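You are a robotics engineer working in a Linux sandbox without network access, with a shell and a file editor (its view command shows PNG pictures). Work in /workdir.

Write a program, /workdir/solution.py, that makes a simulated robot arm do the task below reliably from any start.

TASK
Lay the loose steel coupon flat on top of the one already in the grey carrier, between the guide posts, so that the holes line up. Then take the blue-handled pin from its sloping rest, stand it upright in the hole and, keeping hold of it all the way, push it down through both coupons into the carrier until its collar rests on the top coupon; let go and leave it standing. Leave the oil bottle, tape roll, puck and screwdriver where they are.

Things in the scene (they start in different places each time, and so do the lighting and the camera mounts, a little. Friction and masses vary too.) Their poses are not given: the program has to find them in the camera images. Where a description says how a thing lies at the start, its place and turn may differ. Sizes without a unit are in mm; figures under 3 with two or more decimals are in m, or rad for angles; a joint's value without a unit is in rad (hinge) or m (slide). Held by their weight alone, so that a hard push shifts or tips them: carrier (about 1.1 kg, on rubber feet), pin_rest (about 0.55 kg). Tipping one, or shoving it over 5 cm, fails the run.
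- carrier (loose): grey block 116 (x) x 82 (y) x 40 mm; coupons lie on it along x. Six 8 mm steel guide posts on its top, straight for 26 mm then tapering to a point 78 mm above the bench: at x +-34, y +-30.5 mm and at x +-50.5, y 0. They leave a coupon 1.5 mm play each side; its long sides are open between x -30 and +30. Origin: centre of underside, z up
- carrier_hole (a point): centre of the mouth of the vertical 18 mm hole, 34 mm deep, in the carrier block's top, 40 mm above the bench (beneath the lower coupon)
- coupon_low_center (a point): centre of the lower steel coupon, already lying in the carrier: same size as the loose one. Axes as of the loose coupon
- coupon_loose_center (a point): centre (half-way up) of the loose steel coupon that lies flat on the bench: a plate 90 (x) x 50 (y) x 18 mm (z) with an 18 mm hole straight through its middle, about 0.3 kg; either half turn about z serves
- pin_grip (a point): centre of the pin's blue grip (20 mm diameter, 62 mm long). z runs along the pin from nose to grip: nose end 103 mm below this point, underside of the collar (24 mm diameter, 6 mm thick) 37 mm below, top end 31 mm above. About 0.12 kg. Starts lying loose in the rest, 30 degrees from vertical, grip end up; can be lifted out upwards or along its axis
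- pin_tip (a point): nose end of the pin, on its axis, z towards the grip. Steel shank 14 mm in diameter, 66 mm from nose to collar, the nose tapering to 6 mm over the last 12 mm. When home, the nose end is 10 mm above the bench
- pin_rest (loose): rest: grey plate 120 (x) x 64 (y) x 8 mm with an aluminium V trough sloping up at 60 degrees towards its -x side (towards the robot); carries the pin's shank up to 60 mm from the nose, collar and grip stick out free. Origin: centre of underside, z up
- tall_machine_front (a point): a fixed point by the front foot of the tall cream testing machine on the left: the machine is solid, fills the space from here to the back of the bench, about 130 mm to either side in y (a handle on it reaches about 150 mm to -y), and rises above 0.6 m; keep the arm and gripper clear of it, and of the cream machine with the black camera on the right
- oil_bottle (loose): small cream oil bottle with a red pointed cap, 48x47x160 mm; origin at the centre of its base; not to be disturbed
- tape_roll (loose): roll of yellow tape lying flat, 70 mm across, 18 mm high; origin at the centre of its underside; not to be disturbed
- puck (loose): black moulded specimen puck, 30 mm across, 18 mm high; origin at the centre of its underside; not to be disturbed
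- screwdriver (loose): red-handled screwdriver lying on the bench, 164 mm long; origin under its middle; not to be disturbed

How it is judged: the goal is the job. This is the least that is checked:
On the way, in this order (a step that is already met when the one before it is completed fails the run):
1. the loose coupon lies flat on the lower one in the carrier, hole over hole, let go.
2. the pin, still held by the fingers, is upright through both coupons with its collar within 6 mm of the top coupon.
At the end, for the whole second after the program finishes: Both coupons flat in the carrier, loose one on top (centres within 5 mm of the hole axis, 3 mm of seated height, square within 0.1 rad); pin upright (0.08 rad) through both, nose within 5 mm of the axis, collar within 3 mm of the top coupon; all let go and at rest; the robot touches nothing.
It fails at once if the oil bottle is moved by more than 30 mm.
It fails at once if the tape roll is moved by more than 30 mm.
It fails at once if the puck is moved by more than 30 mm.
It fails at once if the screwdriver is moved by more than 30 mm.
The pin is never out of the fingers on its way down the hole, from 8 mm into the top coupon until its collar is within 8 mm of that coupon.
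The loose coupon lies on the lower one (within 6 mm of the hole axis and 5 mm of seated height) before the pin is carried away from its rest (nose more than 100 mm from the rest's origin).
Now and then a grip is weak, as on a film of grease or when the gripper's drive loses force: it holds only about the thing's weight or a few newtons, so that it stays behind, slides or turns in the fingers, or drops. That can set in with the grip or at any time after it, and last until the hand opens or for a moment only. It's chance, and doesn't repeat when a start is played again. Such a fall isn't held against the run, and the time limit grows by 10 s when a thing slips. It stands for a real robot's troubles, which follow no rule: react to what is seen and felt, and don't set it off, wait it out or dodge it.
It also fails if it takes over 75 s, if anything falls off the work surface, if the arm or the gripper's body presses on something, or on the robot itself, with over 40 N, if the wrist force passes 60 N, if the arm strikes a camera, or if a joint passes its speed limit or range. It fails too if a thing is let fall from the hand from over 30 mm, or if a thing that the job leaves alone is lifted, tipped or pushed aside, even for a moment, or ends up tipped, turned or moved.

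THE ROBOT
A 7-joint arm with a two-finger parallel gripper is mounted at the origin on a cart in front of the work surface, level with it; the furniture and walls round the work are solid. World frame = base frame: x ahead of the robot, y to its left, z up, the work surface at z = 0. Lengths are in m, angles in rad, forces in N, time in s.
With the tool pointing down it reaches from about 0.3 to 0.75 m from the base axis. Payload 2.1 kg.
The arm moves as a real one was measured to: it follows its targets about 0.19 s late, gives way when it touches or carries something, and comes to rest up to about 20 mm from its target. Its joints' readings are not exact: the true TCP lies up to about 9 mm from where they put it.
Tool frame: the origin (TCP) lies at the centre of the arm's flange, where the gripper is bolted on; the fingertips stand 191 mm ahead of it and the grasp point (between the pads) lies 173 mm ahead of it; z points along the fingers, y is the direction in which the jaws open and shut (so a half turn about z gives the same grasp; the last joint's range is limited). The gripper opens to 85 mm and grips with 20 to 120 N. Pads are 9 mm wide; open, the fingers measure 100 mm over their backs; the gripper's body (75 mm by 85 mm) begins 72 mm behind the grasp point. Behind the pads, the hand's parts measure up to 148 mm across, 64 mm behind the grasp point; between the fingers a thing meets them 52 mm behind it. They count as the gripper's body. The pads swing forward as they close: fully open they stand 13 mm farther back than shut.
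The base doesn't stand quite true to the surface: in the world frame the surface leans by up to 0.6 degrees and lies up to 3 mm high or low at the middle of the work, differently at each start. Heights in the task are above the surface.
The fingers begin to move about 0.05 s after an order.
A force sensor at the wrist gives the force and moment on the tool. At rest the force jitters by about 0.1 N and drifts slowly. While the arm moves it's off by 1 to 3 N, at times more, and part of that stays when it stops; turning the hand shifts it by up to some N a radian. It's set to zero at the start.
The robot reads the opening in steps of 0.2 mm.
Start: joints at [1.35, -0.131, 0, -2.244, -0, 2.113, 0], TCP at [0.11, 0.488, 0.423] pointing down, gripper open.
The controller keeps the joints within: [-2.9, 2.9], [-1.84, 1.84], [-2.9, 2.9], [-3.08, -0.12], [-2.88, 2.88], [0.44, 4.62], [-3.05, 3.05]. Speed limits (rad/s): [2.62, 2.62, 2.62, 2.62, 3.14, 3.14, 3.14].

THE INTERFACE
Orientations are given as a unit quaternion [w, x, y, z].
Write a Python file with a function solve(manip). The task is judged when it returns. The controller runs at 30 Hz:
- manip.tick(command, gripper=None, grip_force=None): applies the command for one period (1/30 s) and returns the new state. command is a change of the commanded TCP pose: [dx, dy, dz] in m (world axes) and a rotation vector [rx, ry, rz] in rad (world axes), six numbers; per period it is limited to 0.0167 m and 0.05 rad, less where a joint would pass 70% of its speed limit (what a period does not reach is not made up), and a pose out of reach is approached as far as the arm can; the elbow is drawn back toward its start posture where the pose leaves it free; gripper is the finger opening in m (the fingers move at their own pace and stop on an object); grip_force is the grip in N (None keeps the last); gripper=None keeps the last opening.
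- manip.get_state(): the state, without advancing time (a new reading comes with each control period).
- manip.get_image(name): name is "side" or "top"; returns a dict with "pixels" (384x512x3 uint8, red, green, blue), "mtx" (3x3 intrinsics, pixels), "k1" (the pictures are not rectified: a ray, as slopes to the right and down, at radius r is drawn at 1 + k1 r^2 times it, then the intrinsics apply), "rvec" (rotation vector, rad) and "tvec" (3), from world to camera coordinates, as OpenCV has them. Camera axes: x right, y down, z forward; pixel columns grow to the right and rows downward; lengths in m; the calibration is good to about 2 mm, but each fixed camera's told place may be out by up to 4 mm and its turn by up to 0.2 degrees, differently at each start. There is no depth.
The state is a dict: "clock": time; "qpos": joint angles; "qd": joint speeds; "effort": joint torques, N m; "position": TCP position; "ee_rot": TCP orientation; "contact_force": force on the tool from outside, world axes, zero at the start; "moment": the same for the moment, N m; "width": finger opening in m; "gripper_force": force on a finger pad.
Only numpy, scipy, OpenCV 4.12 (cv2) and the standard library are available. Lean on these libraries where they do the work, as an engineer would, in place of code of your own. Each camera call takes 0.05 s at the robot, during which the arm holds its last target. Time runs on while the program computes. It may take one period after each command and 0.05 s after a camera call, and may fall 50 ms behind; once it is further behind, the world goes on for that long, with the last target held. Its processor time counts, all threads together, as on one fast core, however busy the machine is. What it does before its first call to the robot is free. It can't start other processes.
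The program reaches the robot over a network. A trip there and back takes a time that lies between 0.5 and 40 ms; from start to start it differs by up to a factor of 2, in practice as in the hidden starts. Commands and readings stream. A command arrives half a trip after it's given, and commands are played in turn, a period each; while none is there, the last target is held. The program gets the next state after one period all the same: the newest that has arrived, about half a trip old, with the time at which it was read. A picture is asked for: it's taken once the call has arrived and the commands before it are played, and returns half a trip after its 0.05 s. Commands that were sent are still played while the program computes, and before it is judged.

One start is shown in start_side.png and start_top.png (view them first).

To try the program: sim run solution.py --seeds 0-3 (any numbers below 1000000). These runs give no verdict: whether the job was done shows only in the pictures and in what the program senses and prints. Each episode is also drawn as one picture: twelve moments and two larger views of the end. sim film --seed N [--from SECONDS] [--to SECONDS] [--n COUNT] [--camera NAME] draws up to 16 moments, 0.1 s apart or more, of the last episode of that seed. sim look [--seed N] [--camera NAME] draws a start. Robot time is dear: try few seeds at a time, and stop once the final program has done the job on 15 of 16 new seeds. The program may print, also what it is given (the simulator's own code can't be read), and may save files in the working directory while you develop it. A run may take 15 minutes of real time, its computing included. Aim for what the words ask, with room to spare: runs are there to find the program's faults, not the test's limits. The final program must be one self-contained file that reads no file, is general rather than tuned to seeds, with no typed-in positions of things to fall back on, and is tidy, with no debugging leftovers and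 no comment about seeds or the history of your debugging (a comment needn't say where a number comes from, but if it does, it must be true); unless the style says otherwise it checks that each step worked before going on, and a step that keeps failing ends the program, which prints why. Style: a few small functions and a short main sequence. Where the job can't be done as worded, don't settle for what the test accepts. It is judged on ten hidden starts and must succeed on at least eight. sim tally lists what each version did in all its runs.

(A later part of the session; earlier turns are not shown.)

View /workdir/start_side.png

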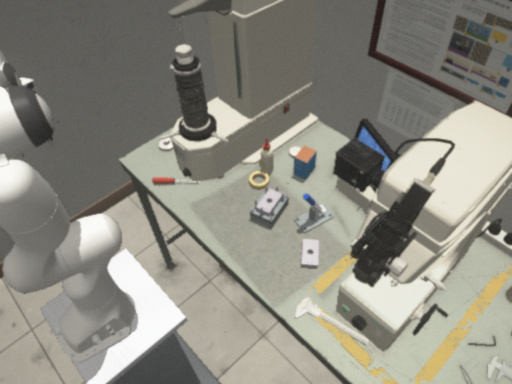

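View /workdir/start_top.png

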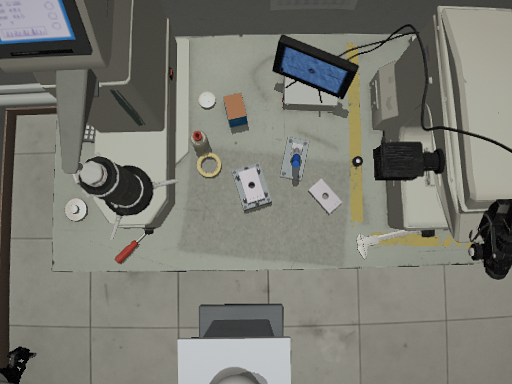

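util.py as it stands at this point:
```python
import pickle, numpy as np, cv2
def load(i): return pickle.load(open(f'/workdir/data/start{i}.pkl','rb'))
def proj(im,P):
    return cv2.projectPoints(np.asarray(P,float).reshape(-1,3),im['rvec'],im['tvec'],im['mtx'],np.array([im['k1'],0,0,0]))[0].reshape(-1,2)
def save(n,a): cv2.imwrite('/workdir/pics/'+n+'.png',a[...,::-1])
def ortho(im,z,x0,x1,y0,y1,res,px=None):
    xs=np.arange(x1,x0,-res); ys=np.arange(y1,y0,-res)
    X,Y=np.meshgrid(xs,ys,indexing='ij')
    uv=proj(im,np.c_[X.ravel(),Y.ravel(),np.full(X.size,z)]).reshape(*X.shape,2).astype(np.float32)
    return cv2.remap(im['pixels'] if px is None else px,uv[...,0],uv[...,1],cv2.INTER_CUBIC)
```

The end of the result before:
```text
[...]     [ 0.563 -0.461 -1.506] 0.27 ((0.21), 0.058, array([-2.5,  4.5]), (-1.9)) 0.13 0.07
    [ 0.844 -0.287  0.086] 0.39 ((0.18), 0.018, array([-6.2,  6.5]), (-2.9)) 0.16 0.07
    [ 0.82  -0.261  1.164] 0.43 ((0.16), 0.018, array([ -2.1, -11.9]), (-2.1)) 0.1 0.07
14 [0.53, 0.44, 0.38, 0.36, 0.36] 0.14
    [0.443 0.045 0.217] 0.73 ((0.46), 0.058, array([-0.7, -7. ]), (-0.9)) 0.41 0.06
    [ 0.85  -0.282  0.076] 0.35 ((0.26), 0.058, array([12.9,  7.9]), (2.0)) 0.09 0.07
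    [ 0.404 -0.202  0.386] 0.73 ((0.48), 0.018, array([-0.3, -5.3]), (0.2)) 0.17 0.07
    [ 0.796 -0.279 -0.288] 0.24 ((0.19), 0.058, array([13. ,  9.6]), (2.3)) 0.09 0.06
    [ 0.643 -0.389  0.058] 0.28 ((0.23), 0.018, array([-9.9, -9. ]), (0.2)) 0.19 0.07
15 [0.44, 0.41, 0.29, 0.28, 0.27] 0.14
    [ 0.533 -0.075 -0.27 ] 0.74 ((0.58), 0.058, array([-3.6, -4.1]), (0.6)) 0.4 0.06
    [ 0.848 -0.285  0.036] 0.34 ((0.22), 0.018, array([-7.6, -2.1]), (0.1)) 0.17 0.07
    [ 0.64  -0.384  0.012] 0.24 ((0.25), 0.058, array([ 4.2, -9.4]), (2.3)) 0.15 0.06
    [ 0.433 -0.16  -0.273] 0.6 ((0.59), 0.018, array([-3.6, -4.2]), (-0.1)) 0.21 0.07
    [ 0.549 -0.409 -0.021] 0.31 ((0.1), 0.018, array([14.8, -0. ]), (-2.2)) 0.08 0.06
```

```bash
cd /workdir; cat > ex1.py <<'E'
import numpy as np, pickle
from scipy.spatial.transform import Rotation as Rot
def hand(yaw,lean): return Rot.from_euler('ZYX',[yaw,-lean,0])*Rot.from_euler('x',np.pi)
def solve(m):
    L=[];I={}
    s=m.get_state()
    R=Rot.from_quat(s['ee_rot'],scalar_first=True); p=s['position']+R.apply([0,0,.173])
    c={'p':p,'R':R}
    def step(p,R,g=None):
        d=(p-R.apply([0,0,.173]))-(c['p']-c['R'].apply([0,0,.173]))
        s=m.tick(np.r_[d,(R*c['R'].inv()).as_rotvec()],gripper=g); c['p'],c['R']=p,R
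        L.append((p,R.as_quat(),s)); return s
    def move(p,R,T,w=0):
        p0,R0=c['p'],c['R']; n=int(T*30); rv=(R*R0.inv()).as_rotvec()
        for k in range(1,n+1):
            u=k/n; u=u*u*(3-2*u); step(p0+(np.array(p)-p0)*u,Rot.from_rotvec(rv*u)*R0)
        hold(w)
    def hold(T,g=None):
        for _ in range(int(T*30)): step(c['p'],c['R'],g)
    def snap(n): I[n]={'top':m.get_image('top'),'side':m.get_image('side'),'state':m.get_state()}
    snap('start')
    move([.30,.22,.22],hand(.6,0),1.5)
    move([.42,-.08,.18],hand(-.2,.2),1.5)
    move([.46,-.17,.05],hand(-.2,.35),1.2,1.0); snap('open')
    hold(1,0.0); snap('shut'); hold(.6,.07)
    for ax in range(3):
        for sg in (1,1,1,-1,-1,-1):
            move(c['p']+np.eye(3)[ax]*.002*sg,c['R'],.04,.4)
    f0=L[-1][2]['contact_force']
    for k in range(200):
        s=step(c['p']-[0,0,.0005],c['R'])
        if s['contact_force'][2]-f0[2]>10: break
    hold(.6); snap('touch')
    move(c['p']+[0,0,.15],c['R'],1.0)
    move([.524,-.082,.125],hand(-.25,.35),1.0,.6); snap('carrier')
    move([.55,-.21,.17],hand(-.33,.87),1.5,.8); snap('pin')
    hold(.8,0.0); snap('pinshut')
    pickle.dump((L,I),open('/workdir/data/ex1.pkl','wb'))
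E
sim run ex1.py --seeds 2; ls pics
```

```text
seed 2: ran (27.44 s)
  peaks (forces smoothed over 0.04 s; joint_speed as a share of its limit): {'wrist_N': 17.66, 'joint_speed': 0.7}
seed 2 drawn, picture: /workdir/pics/film_17_2.png
1 run
all_side.png
all_top.png
film_17_2.png
look_1.png
look_2.png
o.png
z.png
```

View /workdir/pics/film_17_2.png

```bash
cd /workdir; python3 -c "import matplotlib; print(matplotlib.__version__)"; cat > a1.py <<'E'
from util import *; from scipy.spatial.transform import Rotation as Rot
np.set_printoptions(suppress=True,linewidth=200,precision=2)
L,I=pickle.load(open('data/ex1.pkl','rb'))
for k,(p,q,s) in enumerate(L):
    R=Rot.from_quat(s['ee_rot'],scalar_first=True); g=s['position']+R.apply([0,0,.173])
    if k%6==0: print(k,round(s['clock'],2),(p*1e3).round(1),((g-p)*1e3).round(1),((R*Rot.from_quat(q).inv()).as_rotvec()*1e3).round(0),s['contact_force'].round(1),round(s['width']*1e3,1),round(s['gripper_force'],1), s['qpos'] if k%60==0 else '')
T=[]
for n in ('open','shut','touch','carrier','pin','pinshut'):
    s=I[n]['state'];R=Rot.from_quat(s['ee_rot'],scalar_first=True); g=s['position']+R.apply([0,0,.173])
    row=[]
    for c in ('top','side'):
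        u,v=proj(I[n][c],g)[0].astype(int)
        a=cv2.resize(I[n][c]['pixels'][v-40:v+40,u-40:u+40],None,fx=6,fy=6,interpolation=cv2.INTER_CUBIC)
        for w in proj(I[n][c],[g,g+R.apply([0,0,.018])]): cv2.circle(a,tuple(((w-[u-40,v-40]+.5)*6).astype(int)),2,(255,0,0),-1)
        row.append(a)
    T.append(np.hstack(row))
save('z',np.vstack([np.hstack(T[k:k+2]) for k in (0,2,4)]))
E
python3 a1.py
```

View /workdir/pics/z.png

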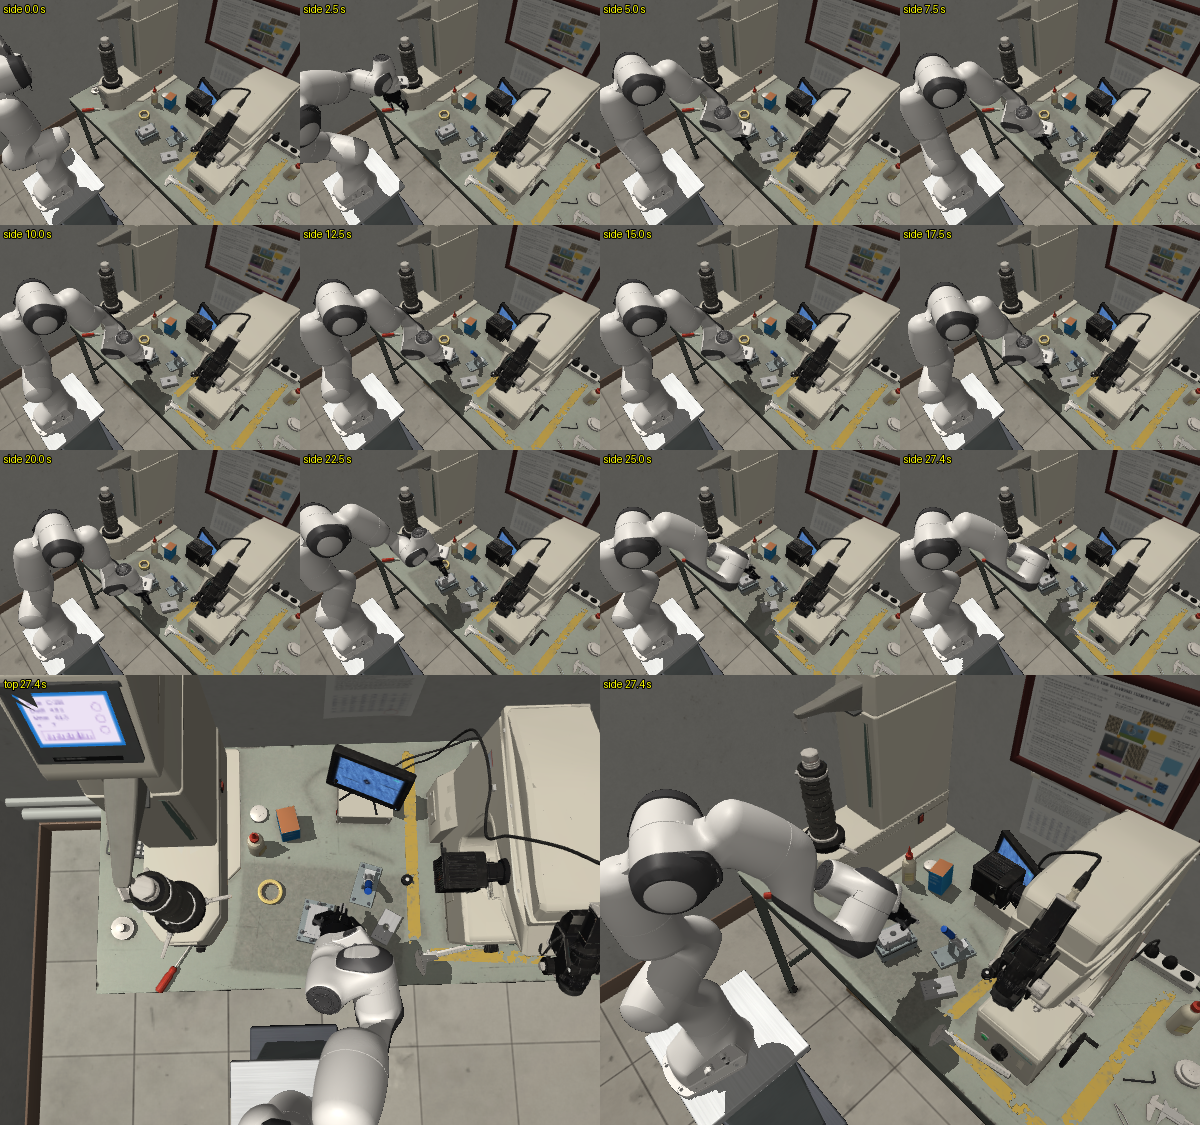

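```text
0 0.18 [109.6 486.9 247.8] [-0.3  0.4  0.1] [0. 0. 1.] [-0.1 -0.1  0.1] 85.5 0.0 [ 1.35 -0.13  0.   -2.24  0.    2.11 -0.  ]
6 0.38 [121.7 469.9 246. ] [-12.   17.    1.5] [-1.  0. 48.] [-0.6  0.1  0.1] 85.5 0.0 
12 0.58 [147.9 433.2 242.2] [-28.4  43.6  -0.2] [-13.   7. 121.] [-0.2  1.2  0.3] 85.5 0.0 
18 0.78 [182.6 384.5 237.1] [-36.3  60.6  -0.9] [-23.  21. 162.] [-1.2 -0.1  0.8] 85.5 0.0 
24 0.98 [220.5 331.4 231.6] [-36.   65.1   1.7] [-23.  27. 177.] [-1.2  0.5  2. ] 85.5 0.0 
30 1.18 [256.1 281.5 226.4] [-32.5  59.1   3.1] [-19.  29. 170.] [-1.7 -1.7 -0.8] 85.5 0.0 
36 1.38 [284.1 242.3 222.3] [-26.   45.5   2.6] [-11.  30. 141.] [-0.3 -1.8 -1.8] 85.5 0.0 
42 1.58 [298.9 221.5 220.2] [-15.   25.4   0.9] [-4. 30. 89.] [-0.5 -0.1 -0.1] 85.5 0.0 
48 1.78 [302.7 213.3 219.1] [-5.4 12.  -0.4] [ 0. 34. 48.] [-0.3 -1.2 -0.5] 85.5 0.0 
54 1.98 [315.1 182.1 215. ] [-12.8  34.7   1.7] [ -1.  51. 100.] [-1.9  0.6 -0.2] 85.5 0.0 
60 2.18 [334.7 133.2 208.4] [-18.9  56.3   3.6] [ -9.  65. 154.] [-0.5  2.5 -0.2] 85.5 0.0 [ 0.78 -0.51 -0.25 -2.69 -0.14  2.18  0.13]
66 2.38 [358.   75.  200.7] [-21.1  65.3   5.6] [-11.  70. 184.] [-3.1 -0.6 -0.1] 85.5 0.0 
72 2.58 [381.6  16.1 192.8] [-21.6  64.2   7. ] [ -4.  66. 188.] [-1.7 -0.2  0.5] 85.5 0.0 
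78 2.78 [402. -35. 186.] [-22.1  56.6   9.3] [  8.  48. 170.] [-2.  -0.  -2.1] 85.5 0.0 
84 2.98 [415.9 -69.7 181.4] [-20.1  42.1   8.1] [ 18.  26. 127.] [-2.  -1.5  0.2] 85.5 0.0 
90 3.18 [420.1 -80.2 179.7] [-14.   17.7   2.1] [15. 10. 63.] [-1.9 -2.  -0. ] 85.5 0.0 
96 3.38 [423.9 -88.9 167.2] [-11.6  11.   10.6] [ 9. 18. 29.] [-2.2 -1.   0.4] 85.5 0.0 
102 3.58 [ 431.9 -106.7  141.4] [-12.2  20.8  29.7] [13. 27.  8.] [-2.1 -0.5  0.9] 85.5 0.0 
108 3.78 [ 441.7 -128.7  109.6] [-11.6  29.8  41.4] [18. 30. -6.] [-3.3  0.6  1.1] 85.5 0.0 
114 3.98 [ 451.1 -149.9   79. ] [-12.8  29.9  40.3] [ 33.  30. -14.] [-0.8  0.5 -0.1] 85.5 0.0 
120 4.18 [ 457.9 -165.3   56.8] [-18.4  25.3  31.5] [ 43.  31. -24.] [-4.3 -0.3 -0.5] 85.5 0.0 [ 0.22 -0.04 -0.5  -2.77  0.29  3.03 -0.34]
126 4.38 [ 460. -170.   50.] [-15.4  18.6  23.2] [ 32.  20. -20.] [-3.3 -0.9 -0.3] 85.5 0.0 
132 4.58 [ 460. -170.   50.] [-9.7 15.  13.6] [20. 21. -8.] [-2.3 -0.7 -0.2] 85.5 0.0 
138 4.78 [ 460. -170.   50.] [-8.5 13.9 11.4] [19. 23. -9.] [-2.2 -0.7 -0. ] 85.5 0.0 
144 4.98 [ 460. -170.   50.] [-8.3 13.6 11.2] [ 20.  22. -11.] [-2.3 -0.9 -0.5] 85.5 0.0 
150 5.18 [ 460. -170.   50.] [-8.1 13.5 11. ] [ 20.  20. -11.] [-2.3 -0.8 -0.3] 85.5 0.0 
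156 5.54 [ 460. -170.   50.] [-7.6 12.3 11. ] [17. 21. -1.] [-2.8 -0.7  0. ] 85.5 0.0 
162 5.74 [ 460. -170.   50.] [-7.5 12.  11. ] [16. 21.  2.] [-2.2 -0.7 -0.1] 63.3 0.0 
168 5.94 [ 460. -170.   50.] [-7.1 11.7 11. ] [14. 21.  9.] [-2.6 -0.7 -0.1] 33.2 0.0 
174 6.14 [ 460. -170.   50.] [-6.8 11.1 11. ] [12. 21. 13.] [-2.6 -0.6 -0.1] 3.2 0.0 
180 6.34 [ 460. -170.   50.] [-6.2 10.8 11.2] [12. 21. 14.] [-2.3 -0.6 -0.1] 0.0 0.0 [-0.11  0.11 -0.11 -2.68  0.78  3.1  -0.8 ]
186 6.7 [ 460. -170.   50.] [-5.2 10.6 11.4] [13. 20. 14.] [-2.2 -0.8 -0.2] 0.0 0.0 
192 6.9 [ 460. -170.   50.] [-5.  10.5 11.5] [13. 20. 14.] [-2.4 -0.7 -0.1] 22.2 0.0 
198 7.1 [ 460. -170.   50.] [-4.5 10.5 11.7] [13. 20. 14.] [-2.6 -0.7  0. ] 52.1 0.0 
204 7.3 [ 462. -170.   50.] [-5.9 10.3 11.9] [13. 19. 14.] [-2.5 -0.7 -0. ] 70.1 0.0 
210 7.5 [ 462. -170.   50.] [-5.2 10.3 12.1] [13. 19. 15.] [-2.5 -0.7 -0.1] 70.1 0.0 
216 7.7 [ 462. -170.   50.] [-4.4 10.5 12.4] [13. 19. 14.] [-2.5 -0.5 -0.3] 70.1 0.0 
222 7.9 [ 464. -170.   50.] [-5.8 10.4 12.6] [13. 19. 15.] [-2.9 -1.  -0.3] 70.1 0.0 
228 8.1 [ 464. -170.   50.] [-5.1 10.6 12.9] [13. 19. 14.] [-2.3 -0.9  0.3] 70.1 0.0 
234 8.3 [ 466. -170.   50.] [-6.4 10.5 13.1] [12. 19. 15.] [-2.5 -0.6 -0. ] 70.1 0.0 
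240 8.5 [ 466. -170.   50.] [-5.7 10.6 13.4] [12. 19. 14.] [-2.2 -0.9 -0.3] 70.1 0.0 [-0.28  0.11  0.04 -2.68  0.64  3.11 -0.69]
246 8.7 [ 464. -170.   50.] [-3.3 10.7 13.5] [13. 19. 14.] [-2.2 -0.9 -0.2] 70.1 0.0 
252 8.9 [ 464. -170.   50.] [-3.3 10.3 13.6] [14. 18. 13.] [-2.2 -0.8 -0.3] 70.1 0.0 
258 9.1 [ 462. -170.   50.] [-1.2 10.  13.6] [14. 18. 14.] [-2.3 -0.8 -0.3] 70.1 0.0 
264 9.3 [ 462. -170.   50.] [-2.3  9.9 13. ] [14. 19. 13.] [-2.2 -1.  -0.4] 70.1 0.0 
270 9.5 [ 460. -170.   50.] [-0.9  9.9 12.7] [13. 19. 14.] [-2.2 -0.8 -0.2] 70.1 0.0 
276 9.7 [ 460. -170.   50.] [-1.8  9.8 12.2] [14. 19. 13.] [-2.1 -1.   0. ] 70.1 0.0 
282 9.9 [ 460. -168.   50.] [-2.5  7.7 11.8] [14. 20. 12.] [-2.3 -0.7 -0.1] 70.1 0.0 
288 10.1 [ 460. -168.   50.] [-2.4  8.4 11.7] [13. 20. 13.] [-2.2 -0.9 -0.4] 70.1 0.0 
294 10.3 [ 460. -168.   50.] [-2.3  9.9 11.5] [13. 20. 14.] [-2.1 -1.  -0.4] 70.1 0.0 
300 10.5 [ 460. -166.   50.] [-2.3  8.1 11.4] [13. 20. 13.] [-2.4 -1.  -0.1] 70.1 0.0 [-0.4   0.11  0.15 -2.69  0.59  3.12 -0.65]
306 10.7 [ 460. -166.   50.] [-2.2  9.6 11.1] [13. 21. 14.] [-1.9 -0.5 -0.2] 70.1 0.0 
312 10.9 [ 460. -164.   50.] [-2.2  7.8 11.1] [13. 21. 13.] [-2.1 -1.1  0.1] 70.1 0.0 
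318 11.1 [ 460. -164.   50.] [-2.1  9.4 10.8] [13. 21. 13.] [-2.4 -0.8 -0.1] 70.1 0.0 
324 11.3 [ 460. -166.   50.] [-2.2 11.6 10.8] [13. 21. 13.] [-2.2 -0.6  0. ] 70.1 0.0 
330 11.5 [ 460. -166.   50.] [-2.6  9.8 10.9] [13. 21. 11.] [-2.5 -1.1 -0.2] 70.1 0.0 
336 11.7 [ 460. -168.   50.] [-2.7 11.2 11. ] [13. 21. 12.] [-2.3 -0.8 -0.2] 70.1 0.0 
342 11.9 [ 460. -168.   50.] [-3.  10.1 11. ] [13. 21. 11.] [-2.4 -0.9  0.1] 70.1 0.0 
348 12.1 [ 460. -170.   50.] [-3.1 11.3 11.1] [12. 21. 11.] [-2.1 -0.7 -0.2] 70.1 0.0 
354 12.3 [ 460. -170.   50.] [-3.3 10.4 11.2] [12. 20. 10.] [-2.1 -0.8 -0. ] 70.1 0.0 
360 12.5 [ 460. -170.   52.] [-3.5  9.5  9.3] [12. 20. 10.] [-2.2 -1.1 -0.3] 70.1 0.0 [-0.47  0.11  0.21 -2.69  0.55  3.13 -0.62]
366 12.7 [ 460. -170.   52.] [-3.1  9.5  9.5] [11. 20. 13.] [-2.2 -1.1  0.2] 70.1 0.0 
372 12.9 [ 460. -170.   52.] [-2.9  9.5  9.5] [10. 21. 13.] [-2.4 -0.7 -0.1] 70.1 0.0 
378 13.1 [ 460. -170.   54.] [-2.8  9.3  7.6] [10. 21. 13.] [-2.2 -0.7 -0. ] 70.1 0.0 
384 13.3 [ 460. -170.   54.] [-2.5  9.6  7.7] [10. 21. 13.] [-2.5 -0.7 -0. ] 70.1 0.0 
390 13.5 [ 460. -170.   56.] [-2.3  9.6  5.8] [10. 21. 13.] [-2.3 -0.9 -0. ] 70.1 0.0 
396 13.7 [ 460. -170.   56.] [-2.   9.9  5.8] [10. 21. 13.] [-2.4 -0.8 -0.2] 70.1 0.0 
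402 13.9 [ 460. -170.   54.] [-2.   9.9  7.9] [10. 21. 13.] [-2.1 -0.7 -0.3] 70.1 0.0 
408 14.1 [ 460. -170.   54.] [-2.1  9.6  7.9] [ 9. 21. 12.] [-2.1 -0.8 -0.1] 70.1 0.0 
414 14.3 [ 460. -170.   52.] [-2.2  9.3  9.9] [10. 21. 11.] [-2.1 -0.6 -0.2] 70.1 0.0 
420 14.5 [ 460. -170.   52.] [-2.2  9.2  9.9] [10. 21. 11.] [-2.3 -0.9 -0.2] 70.1 0.0 [-0.49  0.11  0.22 -2.69  0.51  3.13 -0.59]
426 14.7 [ 460. -170.   50.] [-2.3  9.1 11.9] [10. 21. 11.] [-2.2 -0.6 -0.2] 70.1 0.0 
432 14.9 [ 460. -170.   50.] [-2.2  9.5 11.9] [11. 21. 11.] [-2.2 -0.6 -0.1] 70.1 0.0 
438 15.1 [ 460.  -170.    49.5] [-2.3  9.6 12.3] [11. 20. 11.] [-2.5 -0.5 -0.1] 70.1 0.0 
444 15.3 [ 460.  -170.    46.5] [-2.4  9.7 15.3] [12. 20. 11.] [-2.3 -0.6 -0.1] 70.1 0.0 
450 15.5 [ 460.  -170.    43.5] [-3.1 10.  17.2] [12. 20. 10.] [-2.5 -0.4  0.2] 70.1 0.0 
456 15.7 [ 460.  -170.    40.5] [-3.5 10.2 17.3] [12. 21.  9.] [-2.2 -0.7  0.4] 70.1 0.0 
462 15.9 [ 460.  -170.    37.5] [-4.  10.2 17. ] [12. 21.  7.] [-2.  -0.2  0.1] 70.1 0.0 
468 16.1 [ 460.  -170.    34.5] [-4.5 10.3 16.9] [12. 21.  5.] [-2.5 -0.4  0.1] 70.1 0.0 
474 16.3 [ 460.  -170.    31.5] [-4.9 10.1 17. ] [11. 21.  5.] [-1.9 -0.6  0.3] 70.1 0.0 
480 16.5 [ 460.  -170.    28.5] [-5.4  9.4 16.9] [ 8. 23. 12.] [-2.  -1.  -0.1] 70.1 0.0 [-0.6   0.17  0.33 -2.7   0.49  3.18 -0.59]
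486 16.7 [ 460.  -170.    25.5] [-5.5  8.9 16.8] [ 6. 23. 13.] [-2.6 -0.7  0.1] 70.1 0.0 
492 16.9 [ 460.  -170.    22.5] [-5.5  8.9 16.7] [ 6. 24. 14.] [-2.5 -1.1  0.8] 70.1 0.0 
498 17.1 [ 460.  -170.    19.5] [-5.4  8.7 16.8] [ 5. 25. 14.] [-2.1 -0.2 -0.2] 70.1 0.0 
504 17.3 [ 460.  -170.    16.5] [-5.4  8.7 16.7] [ 5. 25. 14.] [-2.4 -0.7  0.1] 70.1 0.0 
510 17.5 [ 460.  -170.    13.5] [-5.   9.4 16.8] [ 5. 25. 14.] [-2.1 -1.  -0.4] 70.1 0.0 
516 17.7 [ 460.  -170.    10.5] [-4.7 10.4 16.9] [ 5. 24. 15.] [-2.2 -1.  -0.3] 70.1 0.0 
522 17.9 [ 460.  -170.     7.5] [-4.3 11.5 17.2] [ 6. 23. 15.] [-2.8 -1.3  0.6] 70.1 0.3 
528 18.1 [ 460.  -170.     4.5] [-4.6 11.  17.5] [ 5. 23. 15.] [-2.2 -0.5 -0. ] 70.1 0.0 
534 18.3 [ 460.  -170.     1.5] [-5.3 10.6 17.2] [ 5. 24. 14.] [-2.2 -0.5  0.3] 70.1 0.0 
540 18.5 [ 460.  -170.    -1.5] [-6.1  9.8 17. ] [ 5. 25. 14.] [-2.2 -0.1 -0.3] 70.1 0.0 [-0.64  0.27  0.32 -2.7   0.25  3.28 -0.41]
546 18.7 [ 460.  -170.    -4.5] [-6.6  9.3 17.7] [ 5. 24. 13.] [-6.9  0.6  7.7] 70.1 3.6 
552 18.9 [ 460.  -170.    -7.5] [-6.6  9.2 20.7] [ 4. 23. 14.] [-6.6  1.8  7.9] 70.1 4.0 
558 19.1 [ 460.  -170.   -10.5] [-6.6  9.3 23.7] [ 2. 22. 14.] [-6.8  1.8  8.7] 70.1 4.4 
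564 19.3 [ 460. -170.  -12.] [-6.7  9.4 25.1] [-0. 20. 14.] [-7.8  2.3 11.5] 70.1 5.7 
570 19.5 [ 460. -170.  -12.] [-6.7  9.4 25.1] [-2. 18. 14.] [-8.3  2.3 12.4] 70.1 6.3 
576 19.7 [ 460. -170.  -12.] [-6.8  9.5 25. ] [-2. 18. 14.] [-9.2  2.5 13.8] 70.1 7.0 
582 20.06 [ 460.  -170.    -7.8] [-6.8  9.5 20.8] [-3. 17. 13.] [-9.8  2.8 15.2] 70.1 7.7 
588 20.26 [ 460.  -170.    20.4] [-6.5  9.6 -7.1] [-3. 16. 14.] [-8.4 -0.1  6.7] 70.1 3.4 
594 20.46 [ 460. -170.   63.] [ -2.6  11.1 -41.5] [ 6.  8. 11.] [-3.5 -3.2 -4.1] 70.1 2.4 
600 20.66 [ 460.  -170.   105.6] [  5.4  10.9 -48.2] [ 32.  -7. -15.] [-1.7  0.6  0.4] 70.1 0.0 [-0.9   0.16  0.57 -2.71  0.2   3.19 -0.33]
606 20.86 [ 460.  -170.   133.8] [  5.2   6.5 -33. ] [ 25.  -2. -17.] [-2.2 -1.7 -0.3] 70.1 0.0 
612 21.06 [ 461.8 -167.5  137.6] [ 0.8  3.8 -3.9] [ 7.  4. -9.] [-2.4  0.   1.2] 70.1 0.0 
618 21.26 [ 473.8 -151.   135.2] [-9.7 -9.8  9.7] [-1. -1. 11.] [-2.9 -0.5 -0.2] 70.1 0.0 
624 21.46 [ 492.  -126.   131.5] [-23.7 -20.5  11.7] [-1. 10. 25.] [-2.9 -1.8  0. ] 70.1 0.0 
630 21.66 [ 510.2 -101.   127.8] [-31.6 -21.1  11.4] [-6. 26. 29.] [-3.5 -0.9  0.7] 70.1 0.0 
636 21.86 [522.2 -84.5 125.4] [-26.8 -12.   10.7] [-14.  28.  26.] [-1.5 -1.4  0.4] 70.1 0.0 
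642 22.06 [524. -82. 125.] [-15.6   3.5   7.9] [-9. 26. 16.] [-1.2 -0.7  0.2] 70.1 0.0 
648 22.26 [524. -82. 125.] [-11.    8.7   6.2] [ 1. 25. 12.] [-2.4 -0.9 -0.1] 70.1 0.0 
654 22.46 [524. -82. 125.] [-10.7   7.    6. ] [ 2. 25. 10.] [-2.6 -1.1  0. ] 70.1 0.0 
660 22.82 [524.3 -83.6 125.6] [-10.8   9.    5.9] [ 4. 30. 11.] [-2.4 -0.9  0.1] 70.1 0.0 [-0.7  -0.03  0.56 -2.61 -0.08  2.91  0.18]
666 23.02 [526.7 -95.3 129.7] [-11.3  19.    3.3] [15. 67. 18.] [-2.8 -0.3  0.2] 70.1 0.0 
672 23.22 [ 530.7 -115.2  136.7] [-7.6 27.2  2.3] [25. 99. 24.] [-1.2 -0.3 -0. ] 70.1 0.0 
678 23.42 [ 535.7 -139.6  145.3] [-6.6 31.9  0.4] [ 22. 120.  30.] [-2.  -0.3  0. ] 70.1 0.0 
684 23.62 [ 540.8 -164.9  154.2] [-11.9  42.7  -4.5] [ 22. 157.  37.] [-2.2 -0.8  0.4] 70.1 0.0 
690 23.82 [ 545.4 -187.5  162.1] [-18.6  59.6  -9.7] [ 36. 207.  43.] [-2.5 -0.7  0.1] 70.1 0.0 
696 24.02 [ 548.7 -203.8  167.8] [-20.1  67.8 -11. ] [ 42. 231.  44.] [-2.6 -1.3 -0.3] 70.1 0.0 
702 24.22 [ 550. -210.  170.] [-19.1  65.4 -11.5] [ 38. 218.  41.] [-2.7 -0.4  0.1] 70.1 0.0 
708 24.42 [ 550. -210.  170.] [-12.9  59.2  -8.8] [ 44. 191.  34.] [-3.  -1.1 -0.4] 70.1 0.0 
714 24.62 [ 550. -210.  170.] [-10.1  58.6  -8.8] [ 50. 187.  33.] [-2.5 -0.7 -0.5] 70.1 0.0 
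720 24.82 [ 550. -210.  170.] [-10.1  58.7  -9.2] [ 53. 186.  32.] [-2.8 -0.6 -0.4] 70.1 0.0 [-0.88  0.09  0.44 -2.35 -2.16  3.21  2.02]
726 25.02 [ 550. -210.  170.] [-9.9 58.9 -8.7] [ 55. 185.  32.] [-2.6 -0.5 -0.3] 70.1 0.0 
732 25.38 [ 550. -210.  170.] [-9.8 59.  -8.4] [ 56. 184.  32.] [-2.6 -0.6 -0.7] 52.9 0.0 
738 25.57 [ 550. -210.  170.] [-9.7 59.3 -8.2] [ 58. 183.  32.] [-2.7 -0.8 -0.4] 22.8 0.0 
744 25.77 [ 550. -210.  170.] [-9.6 59.4 -8.1] [ 59. 183.  32.] [-2.8 -0.8 -0.4] 0.0 0.0 
750 25.98 [ 550. -210.  170.] [-9.6 59.4 -8. ] [ 60. 182.  32.] [-2.6 -1.  -0.4] 0.0 0.0 
Traceback (most recent call last):
  File "<string>", line 1, in <module>
    import matplotlib; print(matplotlib.__version__)
    ^^^^^^^^^^^^^^^^^
ModuleNotFoundError: No module named 'matplotlib'
```

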